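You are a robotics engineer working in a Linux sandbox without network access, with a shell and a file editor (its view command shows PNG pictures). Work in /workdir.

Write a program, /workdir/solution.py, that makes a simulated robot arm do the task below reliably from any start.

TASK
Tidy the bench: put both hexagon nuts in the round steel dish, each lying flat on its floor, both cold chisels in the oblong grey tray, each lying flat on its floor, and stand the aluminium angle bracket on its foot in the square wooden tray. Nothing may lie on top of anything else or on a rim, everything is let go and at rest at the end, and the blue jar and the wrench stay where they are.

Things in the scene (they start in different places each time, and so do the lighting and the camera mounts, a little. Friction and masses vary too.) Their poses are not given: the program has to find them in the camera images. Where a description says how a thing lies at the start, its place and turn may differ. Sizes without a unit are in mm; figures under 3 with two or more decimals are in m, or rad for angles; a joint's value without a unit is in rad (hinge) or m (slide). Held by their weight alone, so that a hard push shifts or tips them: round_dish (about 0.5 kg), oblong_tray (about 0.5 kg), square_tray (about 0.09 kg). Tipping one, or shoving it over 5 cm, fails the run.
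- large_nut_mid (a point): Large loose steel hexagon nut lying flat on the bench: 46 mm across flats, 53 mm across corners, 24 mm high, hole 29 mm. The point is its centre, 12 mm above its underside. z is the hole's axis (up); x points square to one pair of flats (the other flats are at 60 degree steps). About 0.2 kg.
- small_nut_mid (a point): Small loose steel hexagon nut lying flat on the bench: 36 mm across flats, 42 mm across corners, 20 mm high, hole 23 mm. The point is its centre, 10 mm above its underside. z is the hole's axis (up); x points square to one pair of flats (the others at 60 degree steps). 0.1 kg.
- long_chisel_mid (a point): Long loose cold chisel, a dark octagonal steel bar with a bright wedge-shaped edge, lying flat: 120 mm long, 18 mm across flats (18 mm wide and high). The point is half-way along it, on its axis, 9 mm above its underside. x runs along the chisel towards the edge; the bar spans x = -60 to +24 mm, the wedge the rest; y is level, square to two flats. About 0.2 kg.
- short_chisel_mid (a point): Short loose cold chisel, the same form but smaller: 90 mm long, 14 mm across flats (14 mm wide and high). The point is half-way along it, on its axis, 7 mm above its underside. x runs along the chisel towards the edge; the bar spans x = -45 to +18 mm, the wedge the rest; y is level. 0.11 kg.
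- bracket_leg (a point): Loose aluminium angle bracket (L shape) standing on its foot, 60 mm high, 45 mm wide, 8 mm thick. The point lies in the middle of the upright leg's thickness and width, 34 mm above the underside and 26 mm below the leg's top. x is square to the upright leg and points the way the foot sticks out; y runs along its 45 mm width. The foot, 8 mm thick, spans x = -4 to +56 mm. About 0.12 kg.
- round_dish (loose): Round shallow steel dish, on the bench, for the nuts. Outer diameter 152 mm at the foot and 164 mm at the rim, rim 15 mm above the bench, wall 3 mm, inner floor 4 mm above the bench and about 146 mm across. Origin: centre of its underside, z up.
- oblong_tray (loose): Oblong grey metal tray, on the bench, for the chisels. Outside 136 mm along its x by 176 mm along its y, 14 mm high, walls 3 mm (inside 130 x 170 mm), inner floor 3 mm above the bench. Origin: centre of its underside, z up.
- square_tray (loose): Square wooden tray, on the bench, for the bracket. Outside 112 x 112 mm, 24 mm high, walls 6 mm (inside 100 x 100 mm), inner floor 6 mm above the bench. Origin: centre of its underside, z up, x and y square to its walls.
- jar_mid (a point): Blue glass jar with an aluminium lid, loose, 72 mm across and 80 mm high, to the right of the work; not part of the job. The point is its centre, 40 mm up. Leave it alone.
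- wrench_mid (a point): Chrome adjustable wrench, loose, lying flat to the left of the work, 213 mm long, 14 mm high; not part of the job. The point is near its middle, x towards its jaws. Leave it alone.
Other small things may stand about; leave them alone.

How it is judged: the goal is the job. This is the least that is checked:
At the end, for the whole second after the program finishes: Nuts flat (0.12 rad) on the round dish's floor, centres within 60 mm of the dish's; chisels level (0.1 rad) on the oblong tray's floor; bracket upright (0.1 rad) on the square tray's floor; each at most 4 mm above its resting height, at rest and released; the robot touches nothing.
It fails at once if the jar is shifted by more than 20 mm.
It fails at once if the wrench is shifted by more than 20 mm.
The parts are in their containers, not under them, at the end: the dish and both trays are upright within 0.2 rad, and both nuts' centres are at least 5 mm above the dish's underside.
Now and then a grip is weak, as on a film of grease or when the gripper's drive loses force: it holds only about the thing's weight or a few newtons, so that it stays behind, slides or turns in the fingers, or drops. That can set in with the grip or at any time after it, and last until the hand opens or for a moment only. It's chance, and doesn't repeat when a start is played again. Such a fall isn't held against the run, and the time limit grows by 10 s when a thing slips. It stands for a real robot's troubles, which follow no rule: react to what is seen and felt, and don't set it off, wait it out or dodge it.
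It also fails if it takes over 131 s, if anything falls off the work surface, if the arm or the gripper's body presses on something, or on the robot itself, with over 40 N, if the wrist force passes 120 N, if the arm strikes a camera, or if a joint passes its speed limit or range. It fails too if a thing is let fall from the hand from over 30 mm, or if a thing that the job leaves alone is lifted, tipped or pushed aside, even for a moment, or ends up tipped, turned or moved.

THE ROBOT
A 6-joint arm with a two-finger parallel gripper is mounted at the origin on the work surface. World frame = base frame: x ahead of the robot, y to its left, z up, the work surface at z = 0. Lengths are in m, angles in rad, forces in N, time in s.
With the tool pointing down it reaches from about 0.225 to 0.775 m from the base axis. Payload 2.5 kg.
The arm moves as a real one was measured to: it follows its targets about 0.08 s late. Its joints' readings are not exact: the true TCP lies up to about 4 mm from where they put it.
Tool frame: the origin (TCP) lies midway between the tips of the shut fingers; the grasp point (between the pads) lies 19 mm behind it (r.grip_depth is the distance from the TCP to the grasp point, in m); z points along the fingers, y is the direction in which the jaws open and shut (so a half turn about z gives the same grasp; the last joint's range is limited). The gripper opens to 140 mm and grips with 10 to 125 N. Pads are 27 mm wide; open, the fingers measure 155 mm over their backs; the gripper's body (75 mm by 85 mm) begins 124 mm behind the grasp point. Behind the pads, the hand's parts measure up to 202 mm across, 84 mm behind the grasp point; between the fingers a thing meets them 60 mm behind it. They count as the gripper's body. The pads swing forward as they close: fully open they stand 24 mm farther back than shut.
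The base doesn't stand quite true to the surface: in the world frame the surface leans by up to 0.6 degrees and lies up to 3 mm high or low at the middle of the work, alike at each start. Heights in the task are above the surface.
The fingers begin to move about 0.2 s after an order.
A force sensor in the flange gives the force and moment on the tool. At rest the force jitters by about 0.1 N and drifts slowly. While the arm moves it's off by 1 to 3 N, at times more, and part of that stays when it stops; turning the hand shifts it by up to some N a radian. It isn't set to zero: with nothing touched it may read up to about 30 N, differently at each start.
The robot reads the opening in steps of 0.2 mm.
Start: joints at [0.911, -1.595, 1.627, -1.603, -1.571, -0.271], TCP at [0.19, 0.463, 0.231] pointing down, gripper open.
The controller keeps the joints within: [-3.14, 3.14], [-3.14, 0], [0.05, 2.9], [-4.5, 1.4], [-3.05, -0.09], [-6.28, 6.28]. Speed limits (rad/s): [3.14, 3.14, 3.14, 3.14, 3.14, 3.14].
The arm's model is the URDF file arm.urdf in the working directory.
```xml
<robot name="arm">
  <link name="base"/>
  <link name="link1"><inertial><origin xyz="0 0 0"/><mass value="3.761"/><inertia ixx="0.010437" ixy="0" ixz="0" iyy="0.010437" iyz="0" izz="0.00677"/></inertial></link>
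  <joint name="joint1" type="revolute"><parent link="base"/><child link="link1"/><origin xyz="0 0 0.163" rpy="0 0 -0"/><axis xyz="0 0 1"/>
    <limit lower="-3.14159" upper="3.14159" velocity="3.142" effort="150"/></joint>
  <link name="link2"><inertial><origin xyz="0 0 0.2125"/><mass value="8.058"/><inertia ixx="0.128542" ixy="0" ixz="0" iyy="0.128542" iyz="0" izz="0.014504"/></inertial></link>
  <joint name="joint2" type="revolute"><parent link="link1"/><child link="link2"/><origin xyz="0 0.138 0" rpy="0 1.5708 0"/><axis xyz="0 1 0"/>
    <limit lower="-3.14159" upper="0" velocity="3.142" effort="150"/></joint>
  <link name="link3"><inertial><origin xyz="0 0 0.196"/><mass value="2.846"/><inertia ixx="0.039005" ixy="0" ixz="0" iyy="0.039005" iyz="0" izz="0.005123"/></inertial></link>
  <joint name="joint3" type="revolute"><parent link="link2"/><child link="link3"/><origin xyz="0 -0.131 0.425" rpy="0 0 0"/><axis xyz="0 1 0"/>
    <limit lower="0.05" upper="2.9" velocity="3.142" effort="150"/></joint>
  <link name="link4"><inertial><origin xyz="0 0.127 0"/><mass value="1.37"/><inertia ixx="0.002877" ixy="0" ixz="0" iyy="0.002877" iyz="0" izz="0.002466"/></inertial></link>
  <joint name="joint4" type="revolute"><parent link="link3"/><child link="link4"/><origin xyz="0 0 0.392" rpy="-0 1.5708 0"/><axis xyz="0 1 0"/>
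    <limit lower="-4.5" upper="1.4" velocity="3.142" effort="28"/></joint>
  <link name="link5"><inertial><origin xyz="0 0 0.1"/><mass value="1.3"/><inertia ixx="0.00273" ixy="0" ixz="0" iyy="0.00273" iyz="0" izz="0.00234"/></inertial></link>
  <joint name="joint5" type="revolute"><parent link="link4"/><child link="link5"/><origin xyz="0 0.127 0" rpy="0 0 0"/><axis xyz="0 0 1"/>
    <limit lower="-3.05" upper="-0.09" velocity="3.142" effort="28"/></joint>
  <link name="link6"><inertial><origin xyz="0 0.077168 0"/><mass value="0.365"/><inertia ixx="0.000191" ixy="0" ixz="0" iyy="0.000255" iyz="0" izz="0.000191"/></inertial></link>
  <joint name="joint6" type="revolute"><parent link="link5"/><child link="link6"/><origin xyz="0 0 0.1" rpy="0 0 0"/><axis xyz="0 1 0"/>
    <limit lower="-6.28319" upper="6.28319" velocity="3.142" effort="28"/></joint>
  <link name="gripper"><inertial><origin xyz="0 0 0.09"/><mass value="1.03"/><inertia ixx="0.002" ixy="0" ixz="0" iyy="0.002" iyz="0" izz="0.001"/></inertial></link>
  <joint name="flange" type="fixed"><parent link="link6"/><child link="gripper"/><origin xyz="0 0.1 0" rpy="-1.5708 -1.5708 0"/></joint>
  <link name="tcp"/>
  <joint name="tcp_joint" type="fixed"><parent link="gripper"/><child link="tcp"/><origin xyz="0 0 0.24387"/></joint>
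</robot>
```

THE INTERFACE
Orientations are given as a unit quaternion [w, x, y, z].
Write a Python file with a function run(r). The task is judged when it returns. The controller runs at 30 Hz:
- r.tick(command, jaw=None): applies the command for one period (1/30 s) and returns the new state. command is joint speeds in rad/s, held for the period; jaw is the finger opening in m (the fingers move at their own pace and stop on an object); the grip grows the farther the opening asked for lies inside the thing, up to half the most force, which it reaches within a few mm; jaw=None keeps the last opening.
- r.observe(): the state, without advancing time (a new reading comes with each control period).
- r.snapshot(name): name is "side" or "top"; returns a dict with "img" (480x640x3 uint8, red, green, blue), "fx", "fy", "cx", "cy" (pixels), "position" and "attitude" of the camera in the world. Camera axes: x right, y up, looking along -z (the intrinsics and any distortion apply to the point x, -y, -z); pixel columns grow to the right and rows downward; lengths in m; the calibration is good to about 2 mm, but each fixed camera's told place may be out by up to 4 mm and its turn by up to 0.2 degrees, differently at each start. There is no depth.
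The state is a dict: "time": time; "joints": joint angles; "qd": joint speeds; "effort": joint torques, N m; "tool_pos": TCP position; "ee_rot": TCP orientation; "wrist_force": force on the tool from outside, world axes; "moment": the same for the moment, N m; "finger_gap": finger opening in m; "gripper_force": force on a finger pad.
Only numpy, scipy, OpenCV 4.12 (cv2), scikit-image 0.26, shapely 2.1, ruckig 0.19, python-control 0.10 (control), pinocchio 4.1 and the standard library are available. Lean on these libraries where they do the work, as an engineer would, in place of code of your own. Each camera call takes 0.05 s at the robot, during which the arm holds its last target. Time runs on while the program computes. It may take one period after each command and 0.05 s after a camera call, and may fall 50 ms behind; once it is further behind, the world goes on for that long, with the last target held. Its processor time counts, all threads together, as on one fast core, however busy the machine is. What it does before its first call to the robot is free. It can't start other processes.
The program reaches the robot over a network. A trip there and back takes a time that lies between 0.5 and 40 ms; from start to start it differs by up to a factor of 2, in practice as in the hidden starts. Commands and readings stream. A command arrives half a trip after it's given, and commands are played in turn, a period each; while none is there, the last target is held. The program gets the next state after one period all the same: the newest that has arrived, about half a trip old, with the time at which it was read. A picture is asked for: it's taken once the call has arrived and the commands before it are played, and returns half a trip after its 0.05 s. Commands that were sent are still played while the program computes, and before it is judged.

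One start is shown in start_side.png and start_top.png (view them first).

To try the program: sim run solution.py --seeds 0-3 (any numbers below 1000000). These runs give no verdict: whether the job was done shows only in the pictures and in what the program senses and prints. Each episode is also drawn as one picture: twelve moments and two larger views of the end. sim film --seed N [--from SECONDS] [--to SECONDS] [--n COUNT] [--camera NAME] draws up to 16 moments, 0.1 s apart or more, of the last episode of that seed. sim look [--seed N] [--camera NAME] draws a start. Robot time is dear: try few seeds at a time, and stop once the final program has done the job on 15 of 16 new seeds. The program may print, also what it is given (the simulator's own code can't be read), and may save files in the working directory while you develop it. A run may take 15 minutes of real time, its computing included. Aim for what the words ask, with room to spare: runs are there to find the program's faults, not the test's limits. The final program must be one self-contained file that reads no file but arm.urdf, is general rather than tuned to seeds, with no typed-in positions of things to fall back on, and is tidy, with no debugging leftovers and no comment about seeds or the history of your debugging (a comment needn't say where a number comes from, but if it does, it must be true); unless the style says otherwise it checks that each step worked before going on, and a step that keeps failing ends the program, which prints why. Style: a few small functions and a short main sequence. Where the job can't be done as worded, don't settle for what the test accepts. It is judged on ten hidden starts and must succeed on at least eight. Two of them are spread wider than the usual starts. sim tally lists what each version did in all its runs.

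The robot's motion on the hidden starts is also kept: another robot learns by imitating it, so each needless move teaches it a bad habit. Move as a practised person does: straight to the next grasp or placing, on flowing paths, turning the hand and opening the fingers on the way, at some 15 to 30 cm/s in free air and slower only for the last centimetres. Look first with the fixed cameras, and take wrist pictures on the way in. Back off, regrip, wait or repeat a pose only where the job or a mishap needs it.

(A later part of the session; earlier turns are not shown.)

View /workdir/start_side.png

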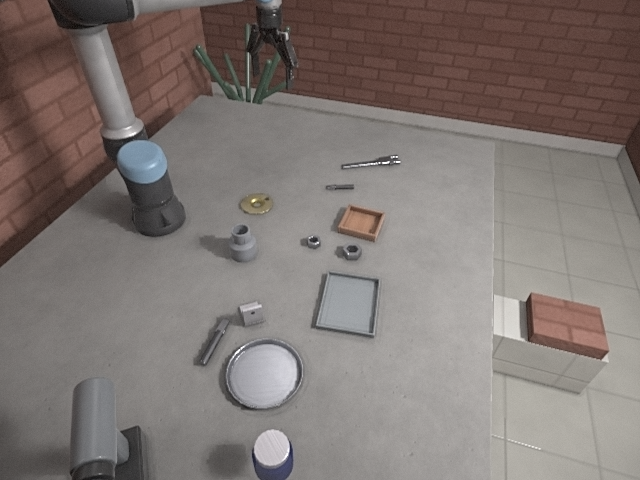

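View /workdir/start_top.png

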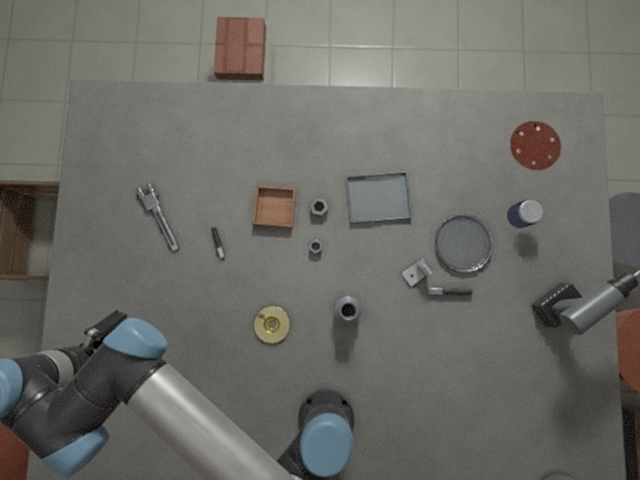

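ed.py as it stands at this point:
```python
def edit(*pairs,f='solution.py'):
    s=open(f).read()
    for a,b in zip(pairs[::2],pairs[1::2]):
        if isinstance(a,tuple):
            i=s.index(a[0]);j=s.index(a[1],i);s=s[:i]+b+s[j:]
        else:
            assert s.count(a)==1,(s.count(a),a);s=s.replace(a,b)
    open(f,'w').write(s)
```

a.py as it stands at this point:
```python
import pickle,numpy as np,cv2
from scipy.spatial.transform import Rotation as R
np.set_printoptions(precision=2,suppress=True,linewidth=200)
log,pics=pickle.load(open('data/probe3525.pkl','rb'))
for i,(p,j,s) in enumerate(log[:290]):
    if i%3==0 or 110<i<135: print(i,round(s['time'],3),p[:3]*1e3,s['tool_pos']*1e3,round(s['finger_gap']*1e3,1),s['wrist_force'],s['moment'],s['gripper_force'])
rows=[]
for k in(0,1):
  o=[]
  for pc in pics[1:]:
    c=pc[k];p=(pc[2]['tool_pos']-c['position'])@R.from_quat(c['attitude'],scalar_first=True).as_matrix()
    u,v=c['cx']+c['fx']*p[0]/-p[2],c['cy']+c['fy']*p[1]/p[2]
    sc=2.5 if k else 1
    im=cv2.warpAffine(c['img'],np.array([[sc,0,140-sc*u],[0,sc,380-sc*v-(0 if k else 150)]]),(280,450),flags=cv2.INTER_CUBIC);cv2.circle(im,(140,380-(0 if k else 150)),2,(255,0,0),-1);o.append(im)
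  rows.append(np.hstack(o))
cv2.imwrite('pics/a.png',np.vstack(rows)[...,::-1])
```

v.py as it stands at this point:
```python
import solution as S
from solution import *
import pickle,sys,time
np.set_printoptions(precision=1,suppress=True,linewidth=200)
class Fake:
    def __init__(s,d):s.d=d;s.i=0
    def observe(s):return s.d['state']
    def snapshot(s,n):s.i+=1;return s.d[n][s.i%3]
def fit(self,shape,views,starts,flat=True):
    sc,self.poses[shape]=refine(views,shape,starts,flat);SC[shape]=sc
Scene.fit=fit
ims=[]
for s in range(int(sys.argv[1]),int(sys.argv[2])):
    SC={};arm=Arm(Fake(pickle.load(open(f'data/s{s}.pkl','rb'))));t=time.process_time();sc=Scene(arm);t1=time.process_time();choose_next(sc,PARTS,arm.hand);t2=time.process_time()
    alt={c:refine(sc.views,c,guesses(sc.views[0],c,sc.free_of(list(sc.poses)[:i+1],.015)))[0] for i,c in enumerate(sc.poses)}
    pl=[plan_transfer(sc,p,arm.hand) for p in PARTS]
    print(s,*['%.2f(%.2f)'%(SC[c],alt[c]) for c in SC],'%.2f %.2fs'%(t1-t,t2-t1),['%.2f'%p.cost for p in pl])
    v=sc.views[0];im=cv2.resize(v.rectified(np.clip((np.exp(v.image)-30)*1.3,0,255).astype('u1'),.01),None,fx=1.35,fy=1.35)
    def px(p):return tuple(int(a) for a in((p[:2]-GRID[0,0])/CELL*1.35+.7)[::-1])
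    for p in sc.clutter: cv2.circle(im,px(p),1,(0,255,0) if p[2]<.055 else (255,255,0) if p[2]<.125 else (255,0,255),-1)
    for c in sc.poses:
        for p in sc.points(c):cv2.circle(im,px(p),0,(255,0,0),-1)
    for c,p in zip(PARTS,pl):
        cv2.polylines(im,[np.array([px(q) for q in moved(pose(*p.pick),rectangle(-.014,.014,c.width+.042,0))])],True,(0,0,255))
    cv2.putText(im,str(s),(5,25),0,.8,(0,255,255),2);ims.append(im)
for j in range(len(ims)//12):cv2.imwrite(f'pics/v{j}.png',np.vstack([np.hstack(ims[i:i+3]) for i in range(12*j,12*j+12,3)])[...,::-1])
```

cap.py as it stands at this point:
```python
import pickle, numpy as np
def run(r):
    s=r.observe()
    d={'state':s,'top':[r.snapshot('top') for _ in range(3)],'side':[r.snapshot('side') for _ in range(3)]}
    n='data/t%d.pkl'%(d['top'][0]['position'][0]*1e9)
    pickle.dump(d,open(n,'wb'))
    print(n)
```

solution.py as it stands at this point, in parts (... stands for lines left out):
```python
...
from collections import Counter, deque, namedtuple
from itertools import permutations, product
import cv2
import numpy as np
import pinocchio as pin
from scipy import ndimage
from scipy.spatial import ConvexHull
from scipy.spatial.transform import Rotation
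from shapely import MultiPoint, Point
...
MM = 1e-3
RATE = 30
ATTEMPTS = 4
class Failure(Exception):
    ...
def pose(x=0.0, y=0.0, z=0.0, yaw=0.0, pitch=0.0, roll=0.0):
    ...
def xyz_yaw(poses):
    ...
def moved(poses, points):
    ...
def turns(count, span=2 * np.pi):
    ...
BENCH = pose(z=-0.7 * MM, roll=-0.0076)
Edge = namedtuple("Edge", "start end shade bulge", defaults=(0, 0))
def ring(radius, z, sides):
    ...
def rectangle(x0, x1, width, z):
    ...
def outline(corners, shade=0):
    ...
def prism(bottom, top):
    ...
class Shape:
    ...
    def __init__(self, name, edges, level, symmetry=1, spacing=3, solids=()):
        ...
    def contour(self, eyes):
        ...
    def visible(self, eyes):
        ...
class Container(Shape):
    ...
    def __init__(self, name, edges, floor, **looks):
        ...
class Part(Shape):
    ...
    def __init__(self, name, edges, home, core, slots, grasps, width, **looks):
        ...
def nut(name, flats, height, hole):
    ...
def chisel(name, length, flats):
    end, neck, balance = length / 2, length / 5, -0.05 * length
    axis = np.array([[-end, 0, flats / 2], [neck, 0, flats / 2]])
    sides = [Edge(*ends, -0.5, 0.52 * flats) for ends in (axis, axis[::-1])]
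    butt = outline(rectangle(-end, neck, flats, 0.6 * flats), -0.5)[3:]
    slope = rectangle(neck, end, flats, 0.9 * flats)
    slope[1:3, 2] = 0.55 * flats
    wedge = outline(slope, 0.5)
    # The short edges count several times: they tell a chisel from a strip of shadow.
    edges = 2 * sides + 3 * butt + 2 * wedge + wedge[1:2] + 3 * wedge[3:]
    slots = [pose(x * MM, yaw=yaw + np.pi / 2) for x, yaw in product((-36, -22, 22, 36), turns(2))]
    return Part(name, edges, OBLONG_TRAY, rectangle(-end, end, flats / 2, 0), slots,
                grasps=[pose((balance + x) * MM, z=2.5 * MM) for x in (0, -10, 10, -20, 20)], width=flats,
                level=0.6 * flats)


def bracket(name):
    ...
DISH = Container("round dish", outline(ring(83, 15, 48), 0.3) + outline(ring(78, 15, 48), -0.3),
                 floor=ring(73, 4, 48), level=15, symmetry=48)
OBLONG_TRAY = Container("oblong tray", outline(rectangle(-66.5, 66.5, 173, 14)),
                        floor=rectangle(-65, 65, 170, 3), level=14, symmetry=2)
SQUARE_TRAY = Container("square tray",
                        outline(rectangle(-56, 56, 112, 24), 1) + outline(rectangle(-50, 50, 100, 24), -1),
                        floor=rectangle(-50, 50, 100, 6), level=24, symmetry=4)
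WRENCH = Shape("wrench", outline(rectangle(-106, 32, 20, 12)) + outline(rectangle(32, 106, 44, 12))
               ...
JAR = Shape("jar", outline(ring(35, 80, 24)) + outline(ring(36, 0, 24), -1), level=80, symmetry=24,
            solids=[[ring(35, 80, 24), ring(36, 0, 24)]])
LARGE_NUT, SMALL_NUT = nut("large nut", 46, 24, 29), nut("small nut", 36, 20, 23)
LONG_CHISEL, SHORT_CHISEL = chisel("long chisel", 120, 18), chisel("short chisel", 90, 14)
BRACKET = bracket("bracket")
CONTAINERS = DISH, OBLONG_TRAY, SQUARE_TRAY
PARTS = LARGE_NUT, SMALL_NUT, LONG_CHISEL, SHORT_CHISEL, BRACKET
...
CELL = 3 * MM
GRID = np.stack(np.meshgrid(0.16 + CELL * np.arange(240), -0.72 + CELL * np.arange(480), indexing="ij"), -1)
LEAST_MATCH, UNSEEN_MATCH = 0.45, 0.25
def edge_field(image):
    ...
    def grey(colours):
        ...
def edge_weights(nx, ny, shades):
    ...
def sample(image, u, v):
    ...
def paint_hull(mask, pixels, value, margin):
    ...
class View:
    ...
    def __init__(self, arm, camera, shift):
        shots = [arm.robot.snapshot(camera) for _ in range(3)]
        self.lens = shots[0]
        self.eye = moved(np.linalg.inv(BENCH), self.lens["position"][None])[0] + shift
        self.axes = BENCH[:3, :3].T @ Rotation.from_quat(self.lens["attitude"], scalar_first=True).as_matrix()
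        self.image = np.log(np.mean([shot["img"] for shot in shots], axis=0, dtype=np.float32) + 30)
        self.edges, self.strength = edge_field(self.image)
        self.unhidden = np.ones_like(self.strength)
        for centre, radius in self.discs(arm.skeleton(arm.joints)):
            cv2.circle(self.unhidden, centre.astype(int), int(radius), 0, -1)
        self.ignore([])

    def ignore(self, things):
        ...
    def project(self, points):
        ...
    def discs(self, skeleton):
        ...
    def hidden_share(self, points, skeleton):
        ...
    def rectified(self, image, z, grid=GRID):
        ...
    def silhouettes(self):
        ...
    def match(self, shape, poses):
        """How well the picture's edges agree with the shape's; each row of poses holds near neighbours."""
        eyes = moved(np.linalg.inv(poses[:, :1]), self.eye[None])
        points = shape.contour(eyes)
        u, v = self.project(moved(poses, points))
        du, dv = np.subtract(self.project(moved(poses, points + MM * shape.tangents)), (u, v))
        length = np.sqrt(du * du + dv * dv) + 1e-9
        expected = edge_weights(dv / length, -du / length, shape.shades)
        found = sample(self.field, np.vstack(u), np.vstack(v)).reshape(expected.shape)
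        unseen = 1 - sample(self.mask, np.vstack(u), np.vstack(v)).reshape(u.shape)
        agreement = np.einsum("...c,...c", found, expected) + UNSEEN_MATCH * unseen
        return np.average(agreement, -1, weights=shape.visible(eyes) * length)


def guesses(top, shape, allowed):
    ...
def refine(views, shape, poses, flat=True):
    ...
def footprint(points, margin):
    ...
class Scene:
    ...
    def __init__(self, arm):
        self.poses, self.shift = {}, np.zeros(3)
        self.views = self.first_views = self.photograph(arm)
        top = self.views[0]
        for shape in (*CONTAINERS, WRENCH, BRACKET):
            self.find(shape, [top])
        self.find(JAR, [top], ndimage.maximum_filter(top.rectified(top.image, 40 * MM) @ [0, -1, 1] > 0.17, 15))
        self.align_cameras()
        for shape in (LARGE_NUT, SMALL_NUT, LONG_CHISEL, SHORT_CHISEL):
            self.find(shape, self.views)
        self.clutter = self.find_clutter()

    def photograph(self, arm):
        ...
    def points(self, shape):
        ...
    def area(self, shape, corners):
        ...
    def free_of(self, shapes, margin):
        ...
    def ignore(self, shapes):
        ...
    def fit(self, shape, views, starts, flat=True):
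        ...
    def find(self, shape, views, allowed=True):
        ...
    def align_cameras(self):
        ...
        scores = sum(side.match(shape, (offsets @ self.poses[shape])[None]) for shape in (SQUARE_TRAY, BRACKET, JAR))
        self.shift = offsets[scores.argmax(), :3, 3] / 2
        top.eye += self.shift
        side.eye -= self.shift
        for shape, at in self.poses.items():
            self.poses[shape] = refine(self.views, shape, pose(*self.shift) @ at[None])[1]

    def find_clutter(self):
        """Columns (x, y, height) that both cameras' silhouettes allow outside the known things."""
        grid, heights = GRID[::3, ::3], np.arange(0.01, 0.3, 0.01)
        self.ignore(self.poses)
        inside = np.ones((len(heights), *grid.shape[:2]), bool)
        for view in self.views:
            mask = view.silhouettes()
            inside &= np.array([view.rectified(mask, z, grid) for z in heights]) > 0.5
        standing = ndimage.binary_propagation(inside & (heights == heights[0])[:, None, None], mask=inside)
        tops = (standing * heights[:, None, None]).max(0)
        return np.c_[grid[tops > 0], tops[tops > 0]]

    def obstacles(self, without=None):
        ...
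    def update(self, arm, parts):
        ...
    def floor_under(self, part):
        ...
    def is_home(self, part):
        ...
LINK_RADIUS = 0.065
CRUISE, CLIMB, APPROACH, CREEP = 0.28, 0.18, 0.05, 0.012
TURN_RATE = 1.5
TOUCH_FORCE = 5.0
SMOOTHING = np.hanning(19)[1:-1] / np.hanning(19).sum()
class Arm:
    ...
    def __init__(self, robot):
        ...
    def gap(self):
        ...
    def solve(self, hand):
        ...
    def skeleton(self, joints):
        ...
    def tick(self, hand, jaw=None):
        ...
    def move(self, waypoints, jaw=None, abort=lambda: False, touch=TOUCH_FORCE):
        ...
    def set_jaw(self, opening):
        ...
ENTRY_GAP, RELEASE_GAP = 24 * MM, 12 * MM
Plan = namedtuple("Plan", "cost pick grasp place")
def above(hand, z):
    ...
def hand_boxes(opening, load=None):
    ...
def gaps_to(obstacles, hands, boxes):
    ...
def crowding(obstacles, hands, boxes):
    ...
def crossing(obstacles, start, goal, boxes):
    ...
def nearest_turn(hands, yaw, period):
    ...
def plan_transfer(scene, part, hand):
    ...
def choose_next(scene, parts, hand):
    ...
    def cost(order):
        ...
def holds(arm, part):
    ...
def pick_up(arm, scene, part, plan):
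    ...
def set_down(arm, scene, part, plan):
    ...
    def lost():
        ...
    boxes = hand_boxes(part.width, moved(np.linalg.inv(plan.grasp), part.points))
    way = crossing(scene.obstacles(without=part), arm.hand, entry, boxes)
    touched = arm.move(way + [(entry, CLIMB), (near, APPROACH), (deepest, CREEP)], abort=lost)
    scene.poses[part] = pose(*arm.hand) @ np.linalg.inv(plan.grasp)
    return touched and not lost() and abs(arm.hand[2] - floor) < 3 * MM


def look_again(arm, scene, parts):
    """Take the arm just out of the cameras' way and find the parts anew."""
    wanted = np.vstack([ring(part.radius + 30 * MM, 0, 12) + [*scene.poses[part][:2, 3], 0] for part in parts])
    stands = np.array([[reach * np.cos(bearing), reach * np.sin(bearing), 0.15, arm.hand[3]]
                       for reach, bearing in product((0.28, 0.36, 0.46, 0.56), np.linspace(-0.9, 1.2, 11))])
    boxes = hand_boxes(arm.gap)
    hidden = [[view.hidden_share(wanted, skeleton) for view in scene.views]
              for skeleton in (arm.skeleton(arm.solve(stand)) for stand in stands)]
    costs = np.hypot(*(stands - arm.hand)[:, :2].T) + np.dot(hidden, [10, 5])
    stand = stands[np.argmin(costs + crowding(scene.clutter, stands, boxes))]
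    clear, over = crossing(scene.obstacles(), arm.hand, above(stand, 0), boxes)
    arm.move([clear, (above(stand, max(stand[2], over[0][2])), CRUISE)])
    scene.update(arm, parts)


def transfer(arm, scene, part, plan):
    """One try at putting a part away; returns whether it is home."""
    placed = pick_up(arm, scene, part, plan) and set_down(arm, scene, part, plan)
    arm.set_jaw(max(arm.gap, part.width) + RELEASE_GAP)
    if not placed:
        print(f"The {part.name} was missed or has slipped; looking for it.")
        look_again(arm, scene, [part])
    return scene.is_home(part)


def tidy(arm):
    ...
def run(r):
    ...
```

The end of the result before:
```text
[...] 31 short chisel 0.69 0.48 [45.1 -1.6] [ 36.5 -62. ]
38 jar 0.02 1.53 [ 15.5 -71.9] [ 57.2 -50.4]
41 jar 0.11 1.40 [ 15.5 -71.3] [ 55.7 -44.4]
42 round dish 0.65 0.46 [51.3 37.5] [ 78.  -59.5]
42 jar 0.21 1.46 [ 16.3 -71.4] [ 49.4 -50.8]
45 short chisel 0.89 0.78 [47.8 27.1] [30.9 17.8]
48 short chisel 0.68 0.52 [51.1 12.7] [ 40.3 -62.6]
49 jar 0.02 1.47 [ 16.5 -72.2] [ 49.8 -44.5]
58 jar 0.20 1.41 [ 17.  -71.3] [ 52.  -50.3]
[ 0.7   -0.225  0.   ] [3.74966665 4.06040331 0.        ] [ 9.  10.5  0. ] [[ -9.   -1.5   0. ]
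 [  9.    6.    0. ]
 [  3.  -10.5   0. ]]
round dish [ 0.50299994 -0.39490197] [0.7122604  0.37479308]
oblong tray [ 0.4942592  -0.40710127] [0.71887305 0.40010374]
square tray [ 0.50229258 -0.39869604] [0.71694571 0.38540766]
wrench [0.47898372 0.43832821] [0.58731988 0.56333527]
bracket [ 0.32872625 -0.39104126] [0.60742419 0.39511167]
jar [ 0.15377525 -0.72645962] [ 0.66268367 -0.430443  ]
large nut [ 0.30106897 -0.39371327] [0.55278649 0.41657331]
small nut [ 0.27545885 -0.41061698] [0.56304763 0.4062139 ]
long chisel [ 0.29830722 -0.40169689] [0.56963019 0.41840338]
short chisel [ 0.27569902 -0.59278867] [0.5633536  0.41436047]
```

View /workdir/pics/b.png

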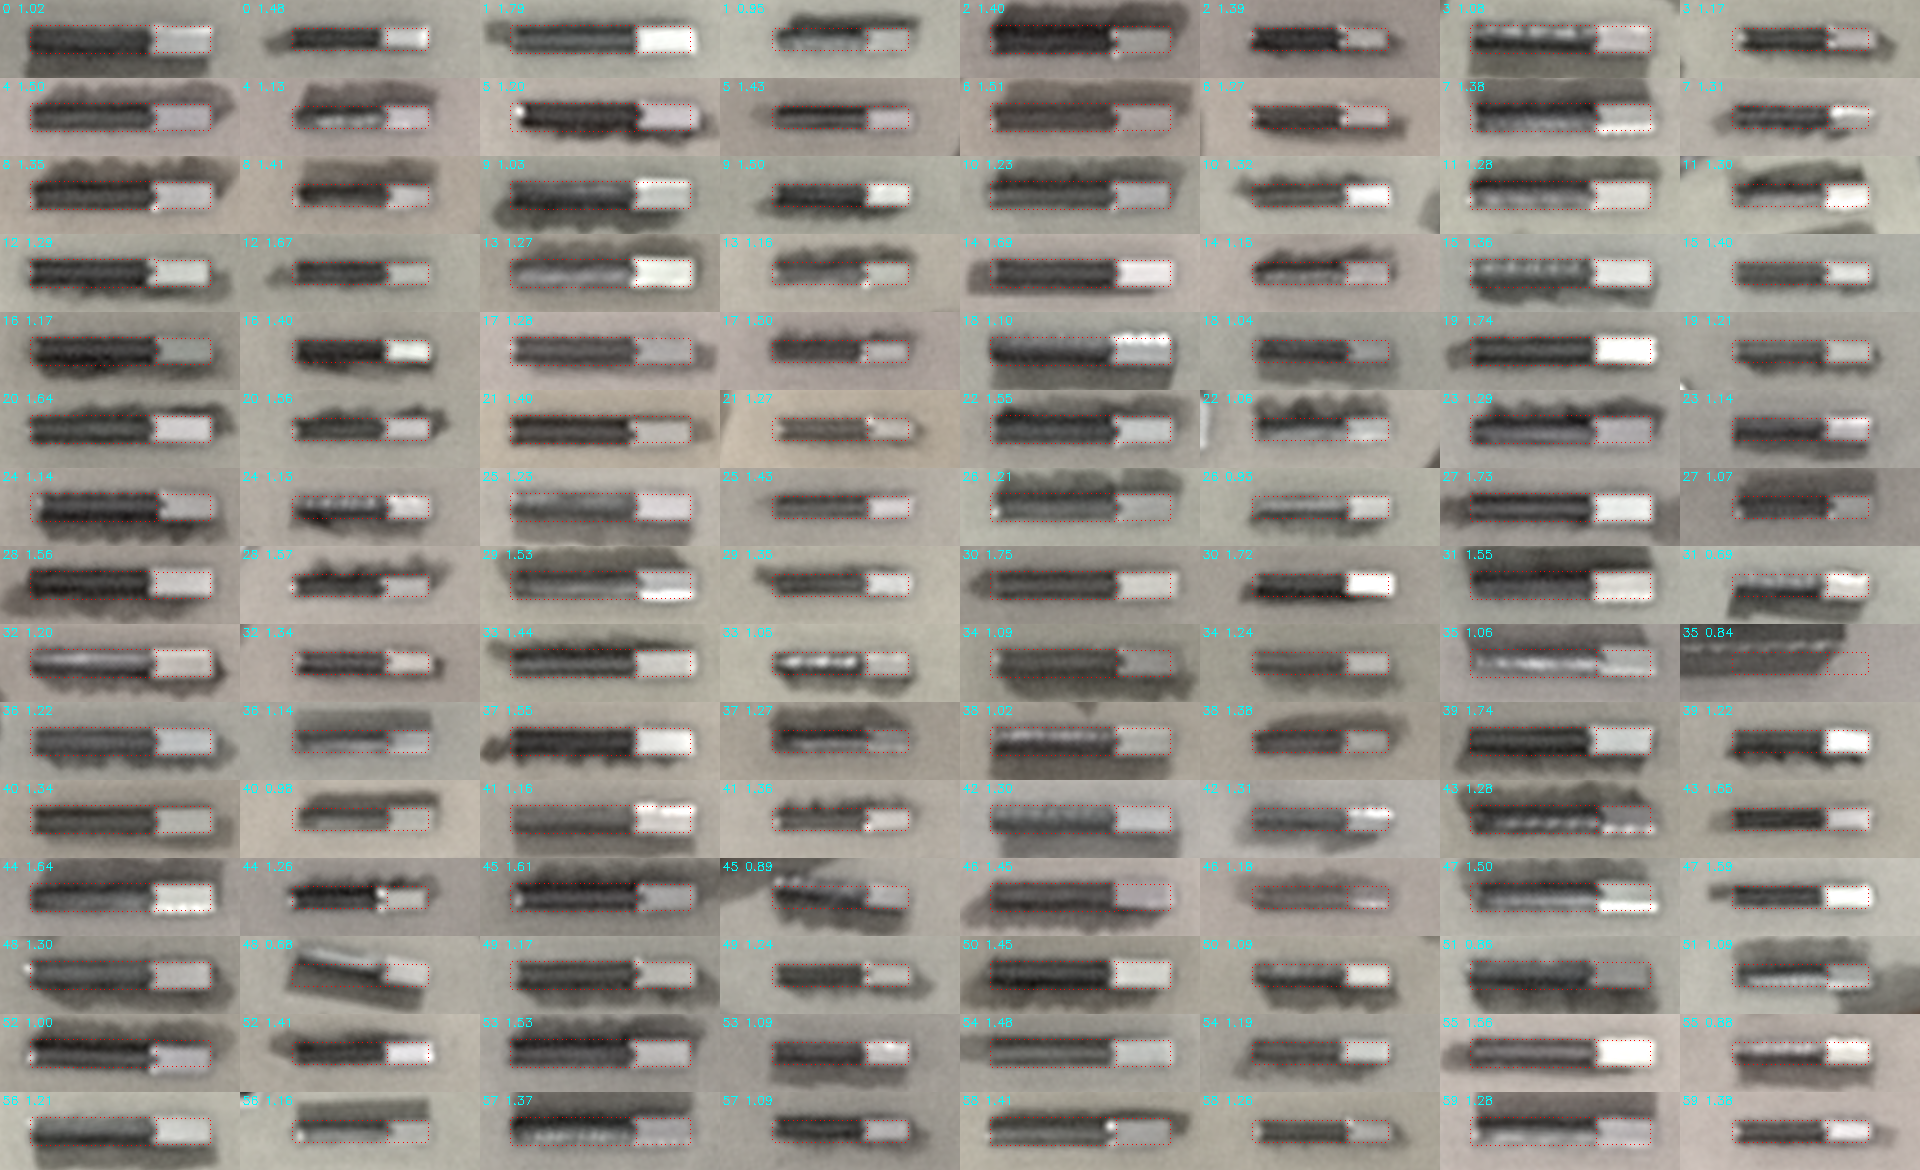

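```bash
cd /workdir; python3 - <<'E'
from ed import edit
edit(('        self.find(JAR','        self.align_cameras()'),'''        blue = top.rectified(top.image, 40 * MM) @ [-0.5, -0.5, 1]
        self.find(JAR, [top], ndimage.maximum_filter(blue > np.median(blue) + 0.15, 15))
''')
E
cat > w4.py <<'E'
exec(open('v.py').read().split('ims=[]')[0])
from multiprocessing import Pool
def ch(length,flats,ss,ns,nb,sw,nw,nt,nn,sn):
    end, neck = length / 2, length / 5
    axis = np.array([[-end, 0, flats / 2], [neck, 0, flats / 2]])
    sides = [Edge(*ends, ss, 0.52 * flats) for ends in (axis, axis[::-1])]
    butt = outline(rectangle(-end, neck, flats, 0.6 * flats), -0.5)[3:]
    slope = rectangle(neck, end, flats, 0.9 * flats);slope[1:3, 2] = 0.55 * flats
    w = outline(slope, sw)
    return Shape('',ns*sides+nb*butt+nw*w[::2]+nt*w[1:2]+nn*outline(slope,sn)[3:],.6*flats)
VAR=[(-.5,2,3,.5,2,3,5,.5),(-.25,2,3,.5,2,3,5,.5),(0,2,3,.5,2,3,5,.5),(-.25,2,4,.5,4,5,3,.5),(-.25,2,4,.25,4,5,3,.25),(0,2,4,.25,4,5,3,.5),(-.25,1,3,.25,3,4,3,.5),(-.25,2,4,0,3,4,3,.5)]
def job(s):
    global SC
    SC={};arm=Arm(Fake(pickle.load(open(f'data/s{s}.pkl','rb'))));sc=Scene(arm);R=[]
    if s==35: sc.poses[SHORT_CHISEL]=None
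    K=list(sc.poses)
    for v in VAR:
      for c,a,n in (LONG_CHISEL,(120,18),8),(SHORT_CHISEL,(90,14),9):
        sh=ch(*a,*v);sc.ignore(K[:n]);free=sc.free_of(K[:n],.015);p0=sc.poses[c]
        near=np.linalg.norm(GRID-(p0[:2,3] if p0 is not None else [.502,.064]),axis=-1)<.05
        t,p=refine(sc.views,sh,guesses(sc.views[0],sh,free&near));f,_=refine(sc.views,sh,guesses(sc.views[0],sh,free&~near));g,_=refine(sc.views,sh,guesses(sc.views[0],sh,free))
        e=xyz_yaw(np.linalg.inv(p0)@p) if p0 is not None else np.zeros(4)
        R.append([t,f,g,e[0]*1e3,e[1]*1e3,e[3]*57.3])
    return R
R=np.array(Pool(4).map(job,range(60))).reshape(60,len(VAR),2,6)
np.set_printoptions(precision=2)
for i,v in enumerate(VAR):
  print(v)
  for j in 0,1:
    r=R[:,i,j];m=r[:,0]/r[:,1];k=np.argsort(m)[:4];print('   ',k,m[k],'missed',np.where(r[:,2]<r[:,0]-.08)[0],{int(s):r[s,3:].round().tolist() for s in np.where((abs(r[:,3:])>[5,2.5,3]).any(1))[0]})
E
OMP_NUM_THREADS=1 python3 w4.py
```

```text
(-0.5, 2, 3, 0.5, 2, 3, 5, 0.5)
    [52 51  3  9] [1.06 1.1  1.11 1.12] missed [] {}
    [35 45 48 26] [0.62 1.15 1.29 1.32] missed [] {}
(-0.25, 2, 3, 0.5, 2, 3, 5, 0.5)
    [52 51  9  3] [1.09 1.11 1.12 1.13] missed [] {}
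    [35 45 48 26] [0.74 1.15 1.26 1.28] missed [] {}
(0, 2, 3, 0.5, 2, 3, 5, 0.5)
    [ 9 52 51  3] [1.12 1.13 1.13 1.14] missed [] {}
    [35 31 45 48] [0.89 1.07 1.14 1.2 ] missed [] {48: [5.0, -9.0, -166.0]}
(-0.25, 2, 4, 0.5, 4, 5, 3, 0.5)
    [51  9 52  0] [1.07 1.18 1.29 1.35] missed [] {5: [7.0, -0.0, -0.0]}
    [35 48 31 18] [0.95 1.09 1.11 1.21] missed [] {3: [7.0, -0.0, -0.0], 48: [5.0, -9.0, -166.0]}
(-0.25, 2, 4, 0.25, 4, 5, 3, 0.25)
    [ 9 52  0  3] [1.18 1.24 1.25 1.29] missed [] {5: [7.0, -0.0, -0.0], 24: [8.0, 0.0, -0.0], 34: [8.0, -0.0, -1.0], 49: [6.0, -0.0, -0.0]}
    [35 31 18  1] [0.82 1.05 1.21 1.25] missed [] {3: [7.0, -0.0, -0.0]}
(0, 2, 4, 0.25, 4, 5, 3, 0.5)
    [ 9  3 51 52] [1.18 1.26 1.27 1.29] missed [] {5: [7.0, -0.0, 0.0], 34: [7.0, -0.0, -1.0], 49: [6.0, -0.0, -0.0]}
    [35 18 31  1] [0.95 0.99 1.   1.19] missed [] {3: [7.0, -0.0, -0.0], 31: [1.0, -3.0, -174.0], 48: [6.0, -9.0, -166.0]}
(-0.25, 1, 3, 0.25, 3, 4, 3, 0.5)
    [51  9  3 52] [1.16 1.19 1.27 1.28] missed [] {5: [7.0, -0.0, 0.0], 49: [7.0, -0.0, -0.0]}
    [35 31 18 48] [0.87 1.07 1.16 1.34] missed [] {3: [7.0, 0.0, 0.0]}
(-0.25, 2, 4, 0, 3, 4, 3, 0.5)
    [ 3  0 52  9] [1.12 1.12 1.15 1.16] missed [] {5: [8.0, -0.0, 0.0], 24: [8.0, 0.0, -0.0], 34: [8.0, -1.0, -1.0], 49: [7.0, -0.0, -0.0]}
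    [35 33 31  1] [0.69 1.05 1.1  1.11] missed [37 56] {3: [8.0, 0.0, 0.0], 18: [6.0, 1.0, -176.0], 31: [1.0, 8.0, -178.0]}
```

```bash
cd /workdir; python3 - <<'E'
from ed import edit
edit("expected = edge_weights(dv / length, -du / length, shape.shades)","expected = edge_weights(dv / length, -du / length, shape.shades * (abs(shape.shades) >= self.least_shade))",
"        self.lens = shots[0]\n","        self.lens = shots[0]\n        self.least_shade = 0 if camera == \"top\" else 1  # from the side, glints overturn the weaker shades\n",
"            self.find(shape, self.views)\n","            self.find(shape, self.views)\n        self.tell_apart(LARGE_NUT, SMALL_NUT)\n        self.tell_apart(LONG_CHISEL, SHORT_CHISEL)\n",
"    def find_clutter",'''    def tell_apart(self, *pair):
        """Swap two parts of the same form if each fits the other's place better."""
        self.ignore([shape for shape in self.poses if shape not in pair])
        slides = np.array([pose(x * MM) for x in range(-15, 16, 3)])
        options = [[refine(self.views, part, self.poses[spot] @ slides) for part, spot in zip(pair, spots)]
                   for spots in permutations(pair)]
        for part, (_, at) in zip(pair, max(options, key=lambda fits: sum(score for score, _ in fits))):
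            self.poses[part] = at

    def find_clutter''')
edit(("VAR=","def job"),"VAR=[(-.5,2,3,.5,2,3,5,.5),(-.25,2,4,.5,4,5,3,.5),(-.5,2,3,.5,3,4,4,.5),(-.3,2,3,.8,3,4,4,.8),(-.5,2,4,.9,4,5,4,.9)]\n",f='w4.py')
E
OMP_NUM_THREADS=1 python3 w4.py
```

```text
(-0.5, 2, 3, 0.5, 2, 3, 5, 0.5)
    [ 3 52  0  9] [1.12 1.13 1.19 1.2 ] missed [] {}
    [35 45 33 14] [0.88 1.2  1.23 1.25] missed [] {}
(-0.25, 2, 4, 0.5, 4, 5, 3, 0.5)
    [ 3 52  9  0] [1.22 1.26 1.28 1.31] missed [] {}
    [31 35 18 40] [1.12 1.12 1.17 1.2 ] missed [] {48: [1.0, -6.0, 8.0], 49: [6.0, -0.0, -1.0]}
(-0.5, 2, 3, 0.5, 3, 4, 4, 0.5)
    [ 3 52  9  0] [1.17 1.2  1.22 1.23] missed [] {}
    [35 33  1 14] [0.99 1.21 1.23 1.32] missed [] {49: [6.0, -0.0, -1.0]}
(-0.3, 2, 3, 0.8, 3, 4, 4, 0.8)
    [52  9  3  0] [1.2  1.24 1.27 1.29] missed [] {}
    [31 35 18 45] [1.21 1.25 1.25 1.33] missed [] {48: [1.0, -6.0, 8.0], 49: [6.0, -0.0, 0.0]}
(-0.5, 2, 4, 0.9, 4, 5, 4, 0.9)
    [52  9  3  0] [1.26 1.27 1.29 1.35] missed [] {}
    [31 35 45 48] [1.25 1.41 1.45 1.48] missed [] {48: [1.0, -6.0, 8.0], 49: [6.0, 0.0, -1.0]}
```

```bash
cd /workdir; python3 - <<'E'
from ed import edit
edit("wedge = outline(slope, 0.5)","wedge = outline(slope, 0.9)",("    # The short edges","    slots = [pose(x * MM, yaw=yaw + np.pi"),"    # The ends count more: they tell a chisel from a strip of shadow.\n    edges = sides + 2 * (butt + wedge)\n")
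E
cat > tail.py <<'E'

import pickle
_run=run
class Spy:
    def __init__(s,r): s.r=r;s.log=[];s.pics=[];s.ev=[];s.hook=None
    def observe(s): return s.r.observe()
    def snapshot(s,n):
        c=s.r.snapshot(n);s.pics.append((n,c,s.r.observe()));return c
    def tick(s,c,j=None):
        if s.hook: j=s.hook(j)
        st=s.r.tick(c,j);s.log.append((c,j,st));return st
def wrap(name):
    f=globals()[name]
    def g(arm,scene,part,*a):
        t=arm.state['time'];old={k:v.copy() for k,v in scene.poses.items()}
        try: o=f(arm,scene,part,*a)
        finally: arm.robot.ev.append((name,t,arm.state['time'],len(arm.robot.pics),{k.name:v for k,v in old.items()},{k.name:v for k,v in scene.poses.items()},[p.name for p in part] if name=='look_again' else part.name))
        if name=='look_again':
            print('%.1f look'%arm.state['time'],*['%s d%s tilt%.2f%s;'%(p.name,np.round((scene.poses[p]-old[p])[:3,3]*1e3).astype(int),np.arccos(min(1,scene.poses[p][2,2])),'' if scene.is_home(p) else ' OUT') for p in part])
        elif VERB or not o: print('%.1f %s %s %s gap %.1f F %.0f dz %.1f cost %.2f'%(arm.state['time'],name,part.name,o,arm.gap*1e3,arm.state['gripper_force'],(arm.hand[2]-(a[0].pick if name=='pick_up' else a[0].place)[2])*1e3,a[0].cost))
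        return o
    globals()[name]=g
for n in('pick_up','set_down','look_again'):wrap(n)
VERB=1
def run(r):
    s=Spy(r)
    try:_run(s)
    finally:
        n='data/t%d.pkl'%(s.pics[0][1]['position'][0]*1e9);pickle.dump((s.log,s.pics,s.ev),open(n,'wb'));print(n)
E
cat > go.sh <<'E'
cat solution.py tail.py $2 > dev.py
sim run dev.py --seeds $1 > out.txt; awk '/^seed.*: /{if($2~/:/){s=$2; sub(":","",s)}} /data\/t/{print "mv "$1" data/r"s".pkl"}' out.txt | sh; grep -v -e data/t -e printed: out.txt; cat out.txt >> all.txt
E
OMP_NUM_THREADS=1 python3 v.py 24 48 | cut -c1-3,110-; sh go.sh 0-3
```

View /workdir/pics/v0.png

```text
24 57) 2.16 0.04s ['0.00', '0.00', '0.02', '0.00', '0.02']
25 53) 1.67 0.03s ['0.01', '0.00', '0.00', '0.03', '0.02']
26 52) 1.48 0.04s ['0.02', '0.02', '0.00', '0.01', '0.00']
27 60) 1.37 0.03s ['0.01', '0.00', '0.01', '0.01', '0.00']
28 53) 1.78 0.04s ['0.01', '0.01', '0.00', '0.00', '0.01']
29 56) 1.72 0.05s ['0.01', '0.01', '0.02', '0.03', '0.01']
30 58) 1.54 0.02s ['0.00', '0.01', '0.03', '0.02', '0.01']
31 64) 1.47 0.03s ['0.01', '0.00', '0.01', '0.00', '0.03']
32 59) 1.43 0.05s ['0.00', '0.00', '0.02', '0.03', '0.03']
33 52) 2.22 0.04s ['0.01', '0.00', '0.03', '0.02', '0.01']
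34 44) 2.21 0.05s ['0.01', '0.00', '0.03', '0.03', '0.01']
35 56) 2.22 0.04s ['0.01', '0.01', '0.01', '0.01', '0.01']
36 51) 2.13 0.04s ['0.00', '0.00', '0.02', '0.01', '0.00']
37 68) 1.67 0.02s ['0.00', '0.01', '0.01', '0.02', '0.02']
38 50) 1.43 0.03s ['0.01', '0.01', '0.00', '0.02', '0.01']
39 48) 1.42 0.02s ['0.01', '0.00', '0.00', '0.00', '0.01']
40 44) 1.62 0.03s ['0.00', '0.00', '0.02', '0.01', '0.01']
41 48) 2.00 0.03s ['0.01', '0.00', '0.01', '0.01', '0.03']
42 55) 2.00 0.03s ['0.00', '0.01', '0.01', '0.02', '0.86']
43 46) 1.43 0.03s ['0.01', '0.01', '0.02', '0.02', '0.01']
44 49) 1.50 0.02s ['0.01', '0.00', '0.00', '0.01', '0.03']
45 49) 1.85 0.03s ['0.01', '0.01', '0.00', '0.02', '0.00']
46 63) 1.91 0.04s ['0.00', '0.01', '0.01', '0.03', '0.01']
47 45) 1.96 0.04s ['0.01', '0.00', '0.03', '0.02', '0.00']
seed 0: ran (28.65 s, 2.33 s of it while the program computed)
  peaks (forces smoothed over 0.04 s; joint_speed as a share of its limit): {'wrist_N': 9.19, 'joint_speed': 0.22}
    5.1 pick_up bracket True gap 6.1 F 63 dz 0.0 cost 0.00
    7.3 set_down bracket True gap 6.1 F 64 dz 0.2 cost 0.00
    10.4 pick_up small nut False gap 32.6 F 63 dz 0.0 cost 0.01
    The small nut was missed or has slipped; looking for it.
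    12.3 look small nut d[ 3 -4  2] tilt0.18 OUT;
    15.2 pick_up small nut False gap 32.6 F 63 dz 0.0 cost 0.00
    The small nut was missed or has slipped; looking for it.
    17.1 look small nut d[2 0 0] tilt0.20 OUT;
    20.0 pick_up small nut False gap 32.6 F 63 dz 0.0 cost 0.00
    The small nut was missed or has slipped; looking for it.
    22.0 look small nut d[3 0 0] tilt0.20 OUT;
    24.9 pick_up small nut False gap 32.6 F 63 dz 0.0 cost 0.00
    The small nut was missed or has slipped; looking for it.
    26.8 look small nut d[3 0 0] tilt0.19 OUT;
    Stopped: the small nut is not in the round dish after 4 tries.
seed 1: ran (28.11 s, 2.23 s of it while the program computed)
  peaks (forces smoothed over 0.04 s; joint_speed as a share of its limit): {'wrist_N': 9.28, 'joint_speed': 0.26}
    4.3 pick_up small nut False gap 32.6 F 64 dz 0.0 cost 0.01
    The small nut was missed or has slipped; looking for it.
    6.2 look small nut d[ 3 -5  4] tilt0.05 OUT;
    9.1 pick_up small nut False gap 32.6 F 64 dz 0.0 cost 0.00
    The small nut was missed or has slipped; looking for it.
    11.0 look small nut d[ 1 -3  0] tilt0.07 OUT;
    13.9 pick_up small nut False gap 32.6 F 64 dz 0.0 cost 0.00
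    The small nut was missed or has slipped; looking for it.
    15.7 look small nut d[ 3 -1  0] tilt0.05 OUT;
    19.0 pick_up bracket True gap 6.1 F 64 dz 0.0 cost 0.01
    21.1 set_down bracket True gap 6.1 F 65 dz 0.3 cost 0.01
    24.4 pick_up small nut False gap 32.6 F 64 dz 0.0 cost 0.00
    The small nut was missed or has slipped; looking for it.
    26.2 look small nut d[ 2 -6  0] tilt0.10 OUT;
    Stopped: the small nut is not in the round dish after 4 tries.
seed 2: ran (22.44 s, 2.59 s of it while the program computed)
  peaks (forces smoothed over 0.04 s; joint_speed as a share of its limit): {'wrist_N': 6.34, 'joint_speed': 0.58}
    4.0 pick_up short chisel False gap 9.7 F 64 dz 0.0 cost 0.03
    The short chisel was missed or has slipped; looking for it.
    5.9 look short chisel d[ 2 -1  2] tilt0.45 OUT;
    8.8 pick_up short chisel False gap 9.7 F 64 dz 0.0 cost 0.01
    The short chisel was missed or has slipped; looking for it.
    10.8 look short chisel d[ 0  2 -1] tilt0.26 OUT;
    13.7 pick_up short chisel False gap 9.7 F 64 dz 0.0 cost 0.01
    The short chisel was missed or has slipped; looking for it.
    15.7 look short chisel d[1 1 0] tilt0.29 OUT;
    18.5 pick_up short chisel False gap 9.7 F 64 dz 0.0 cost 0.02
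    The short chisel was missed or has slipped; looking for it.
    20.5 look short chisel d[0 0 2] tilt0.42 OUT;
    Stopped: the short chisel is not in the oblong tray after 4 tries.
seed 3: ran (34.4 s, 3.41 s of it while the program computed)
  peaks (forces smoothed over 0.04 s; joint_speed as a share of its limit): {'wrist_N': 8.39, 'joint_speed': 0.31}
    4.9 pick_up bracket True gap 6.1 F 64 dz 0.0 cost 0.01
    6.1 set_down bracket False gap 0.0 F 0 dz 43.0 cost 0.01
    The bracket was missed or has slipped; looking for it.
    8.1 look bracket d[-51  56 -52] tilt0.03 OUT;
    11.6 pick_up bracket True gap 6.1 F 63 dz 0.0 cost 0.00
    13.8 set_down bracket True gap 6.1 F 64 dz -0.2 cost 0.00
    16.8 pick_up short chisel False gap 9.7 F 64 dz 0.0 cost 0.01
    The short chisel was missed or has slipped; looking for it.
    18.6 look short chisel d[-2 -5  3] tilt0.38 OUT;
    21.5 pick_up short chisel False gap 9.7 F 64 dz 0.0 cost 0.00
    The short chisel was missed or has slipped; looking for it.
    23.3 look short chisel d[-2 -6  1] tilt0.41 OUT;
    26.1 pick_up short chisel False gap 9.7 F 64 dz 0.0 cost 0.00
    The short chisel was missed or has slipped; looking for it.
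    27.9 look short chisel d[-1 -2 -4] tilt0.11 OUT;
    30.7 pick_up short chisel False gap 9.7 F 64 dz 0.0 cost 0.00
    The short chisel was missed or has slipped; looking for it.
    32.5 look short chisel d[-1 -2 -1] tilt0.09 OUT;
    Stopped: the short chisel is not in the oblong tray after 4 tries.
seed 0 drawn, picture: /workdir/pics/film_66_0.png
seed 1 drawn, picture: /workdir/pics/film_66_1.png
seed 2 drawn, picture: /workdir/pics/film_66_2.png
seed 3 drawn, picture: /workdir/pics/film_66_3.png
4 run
```

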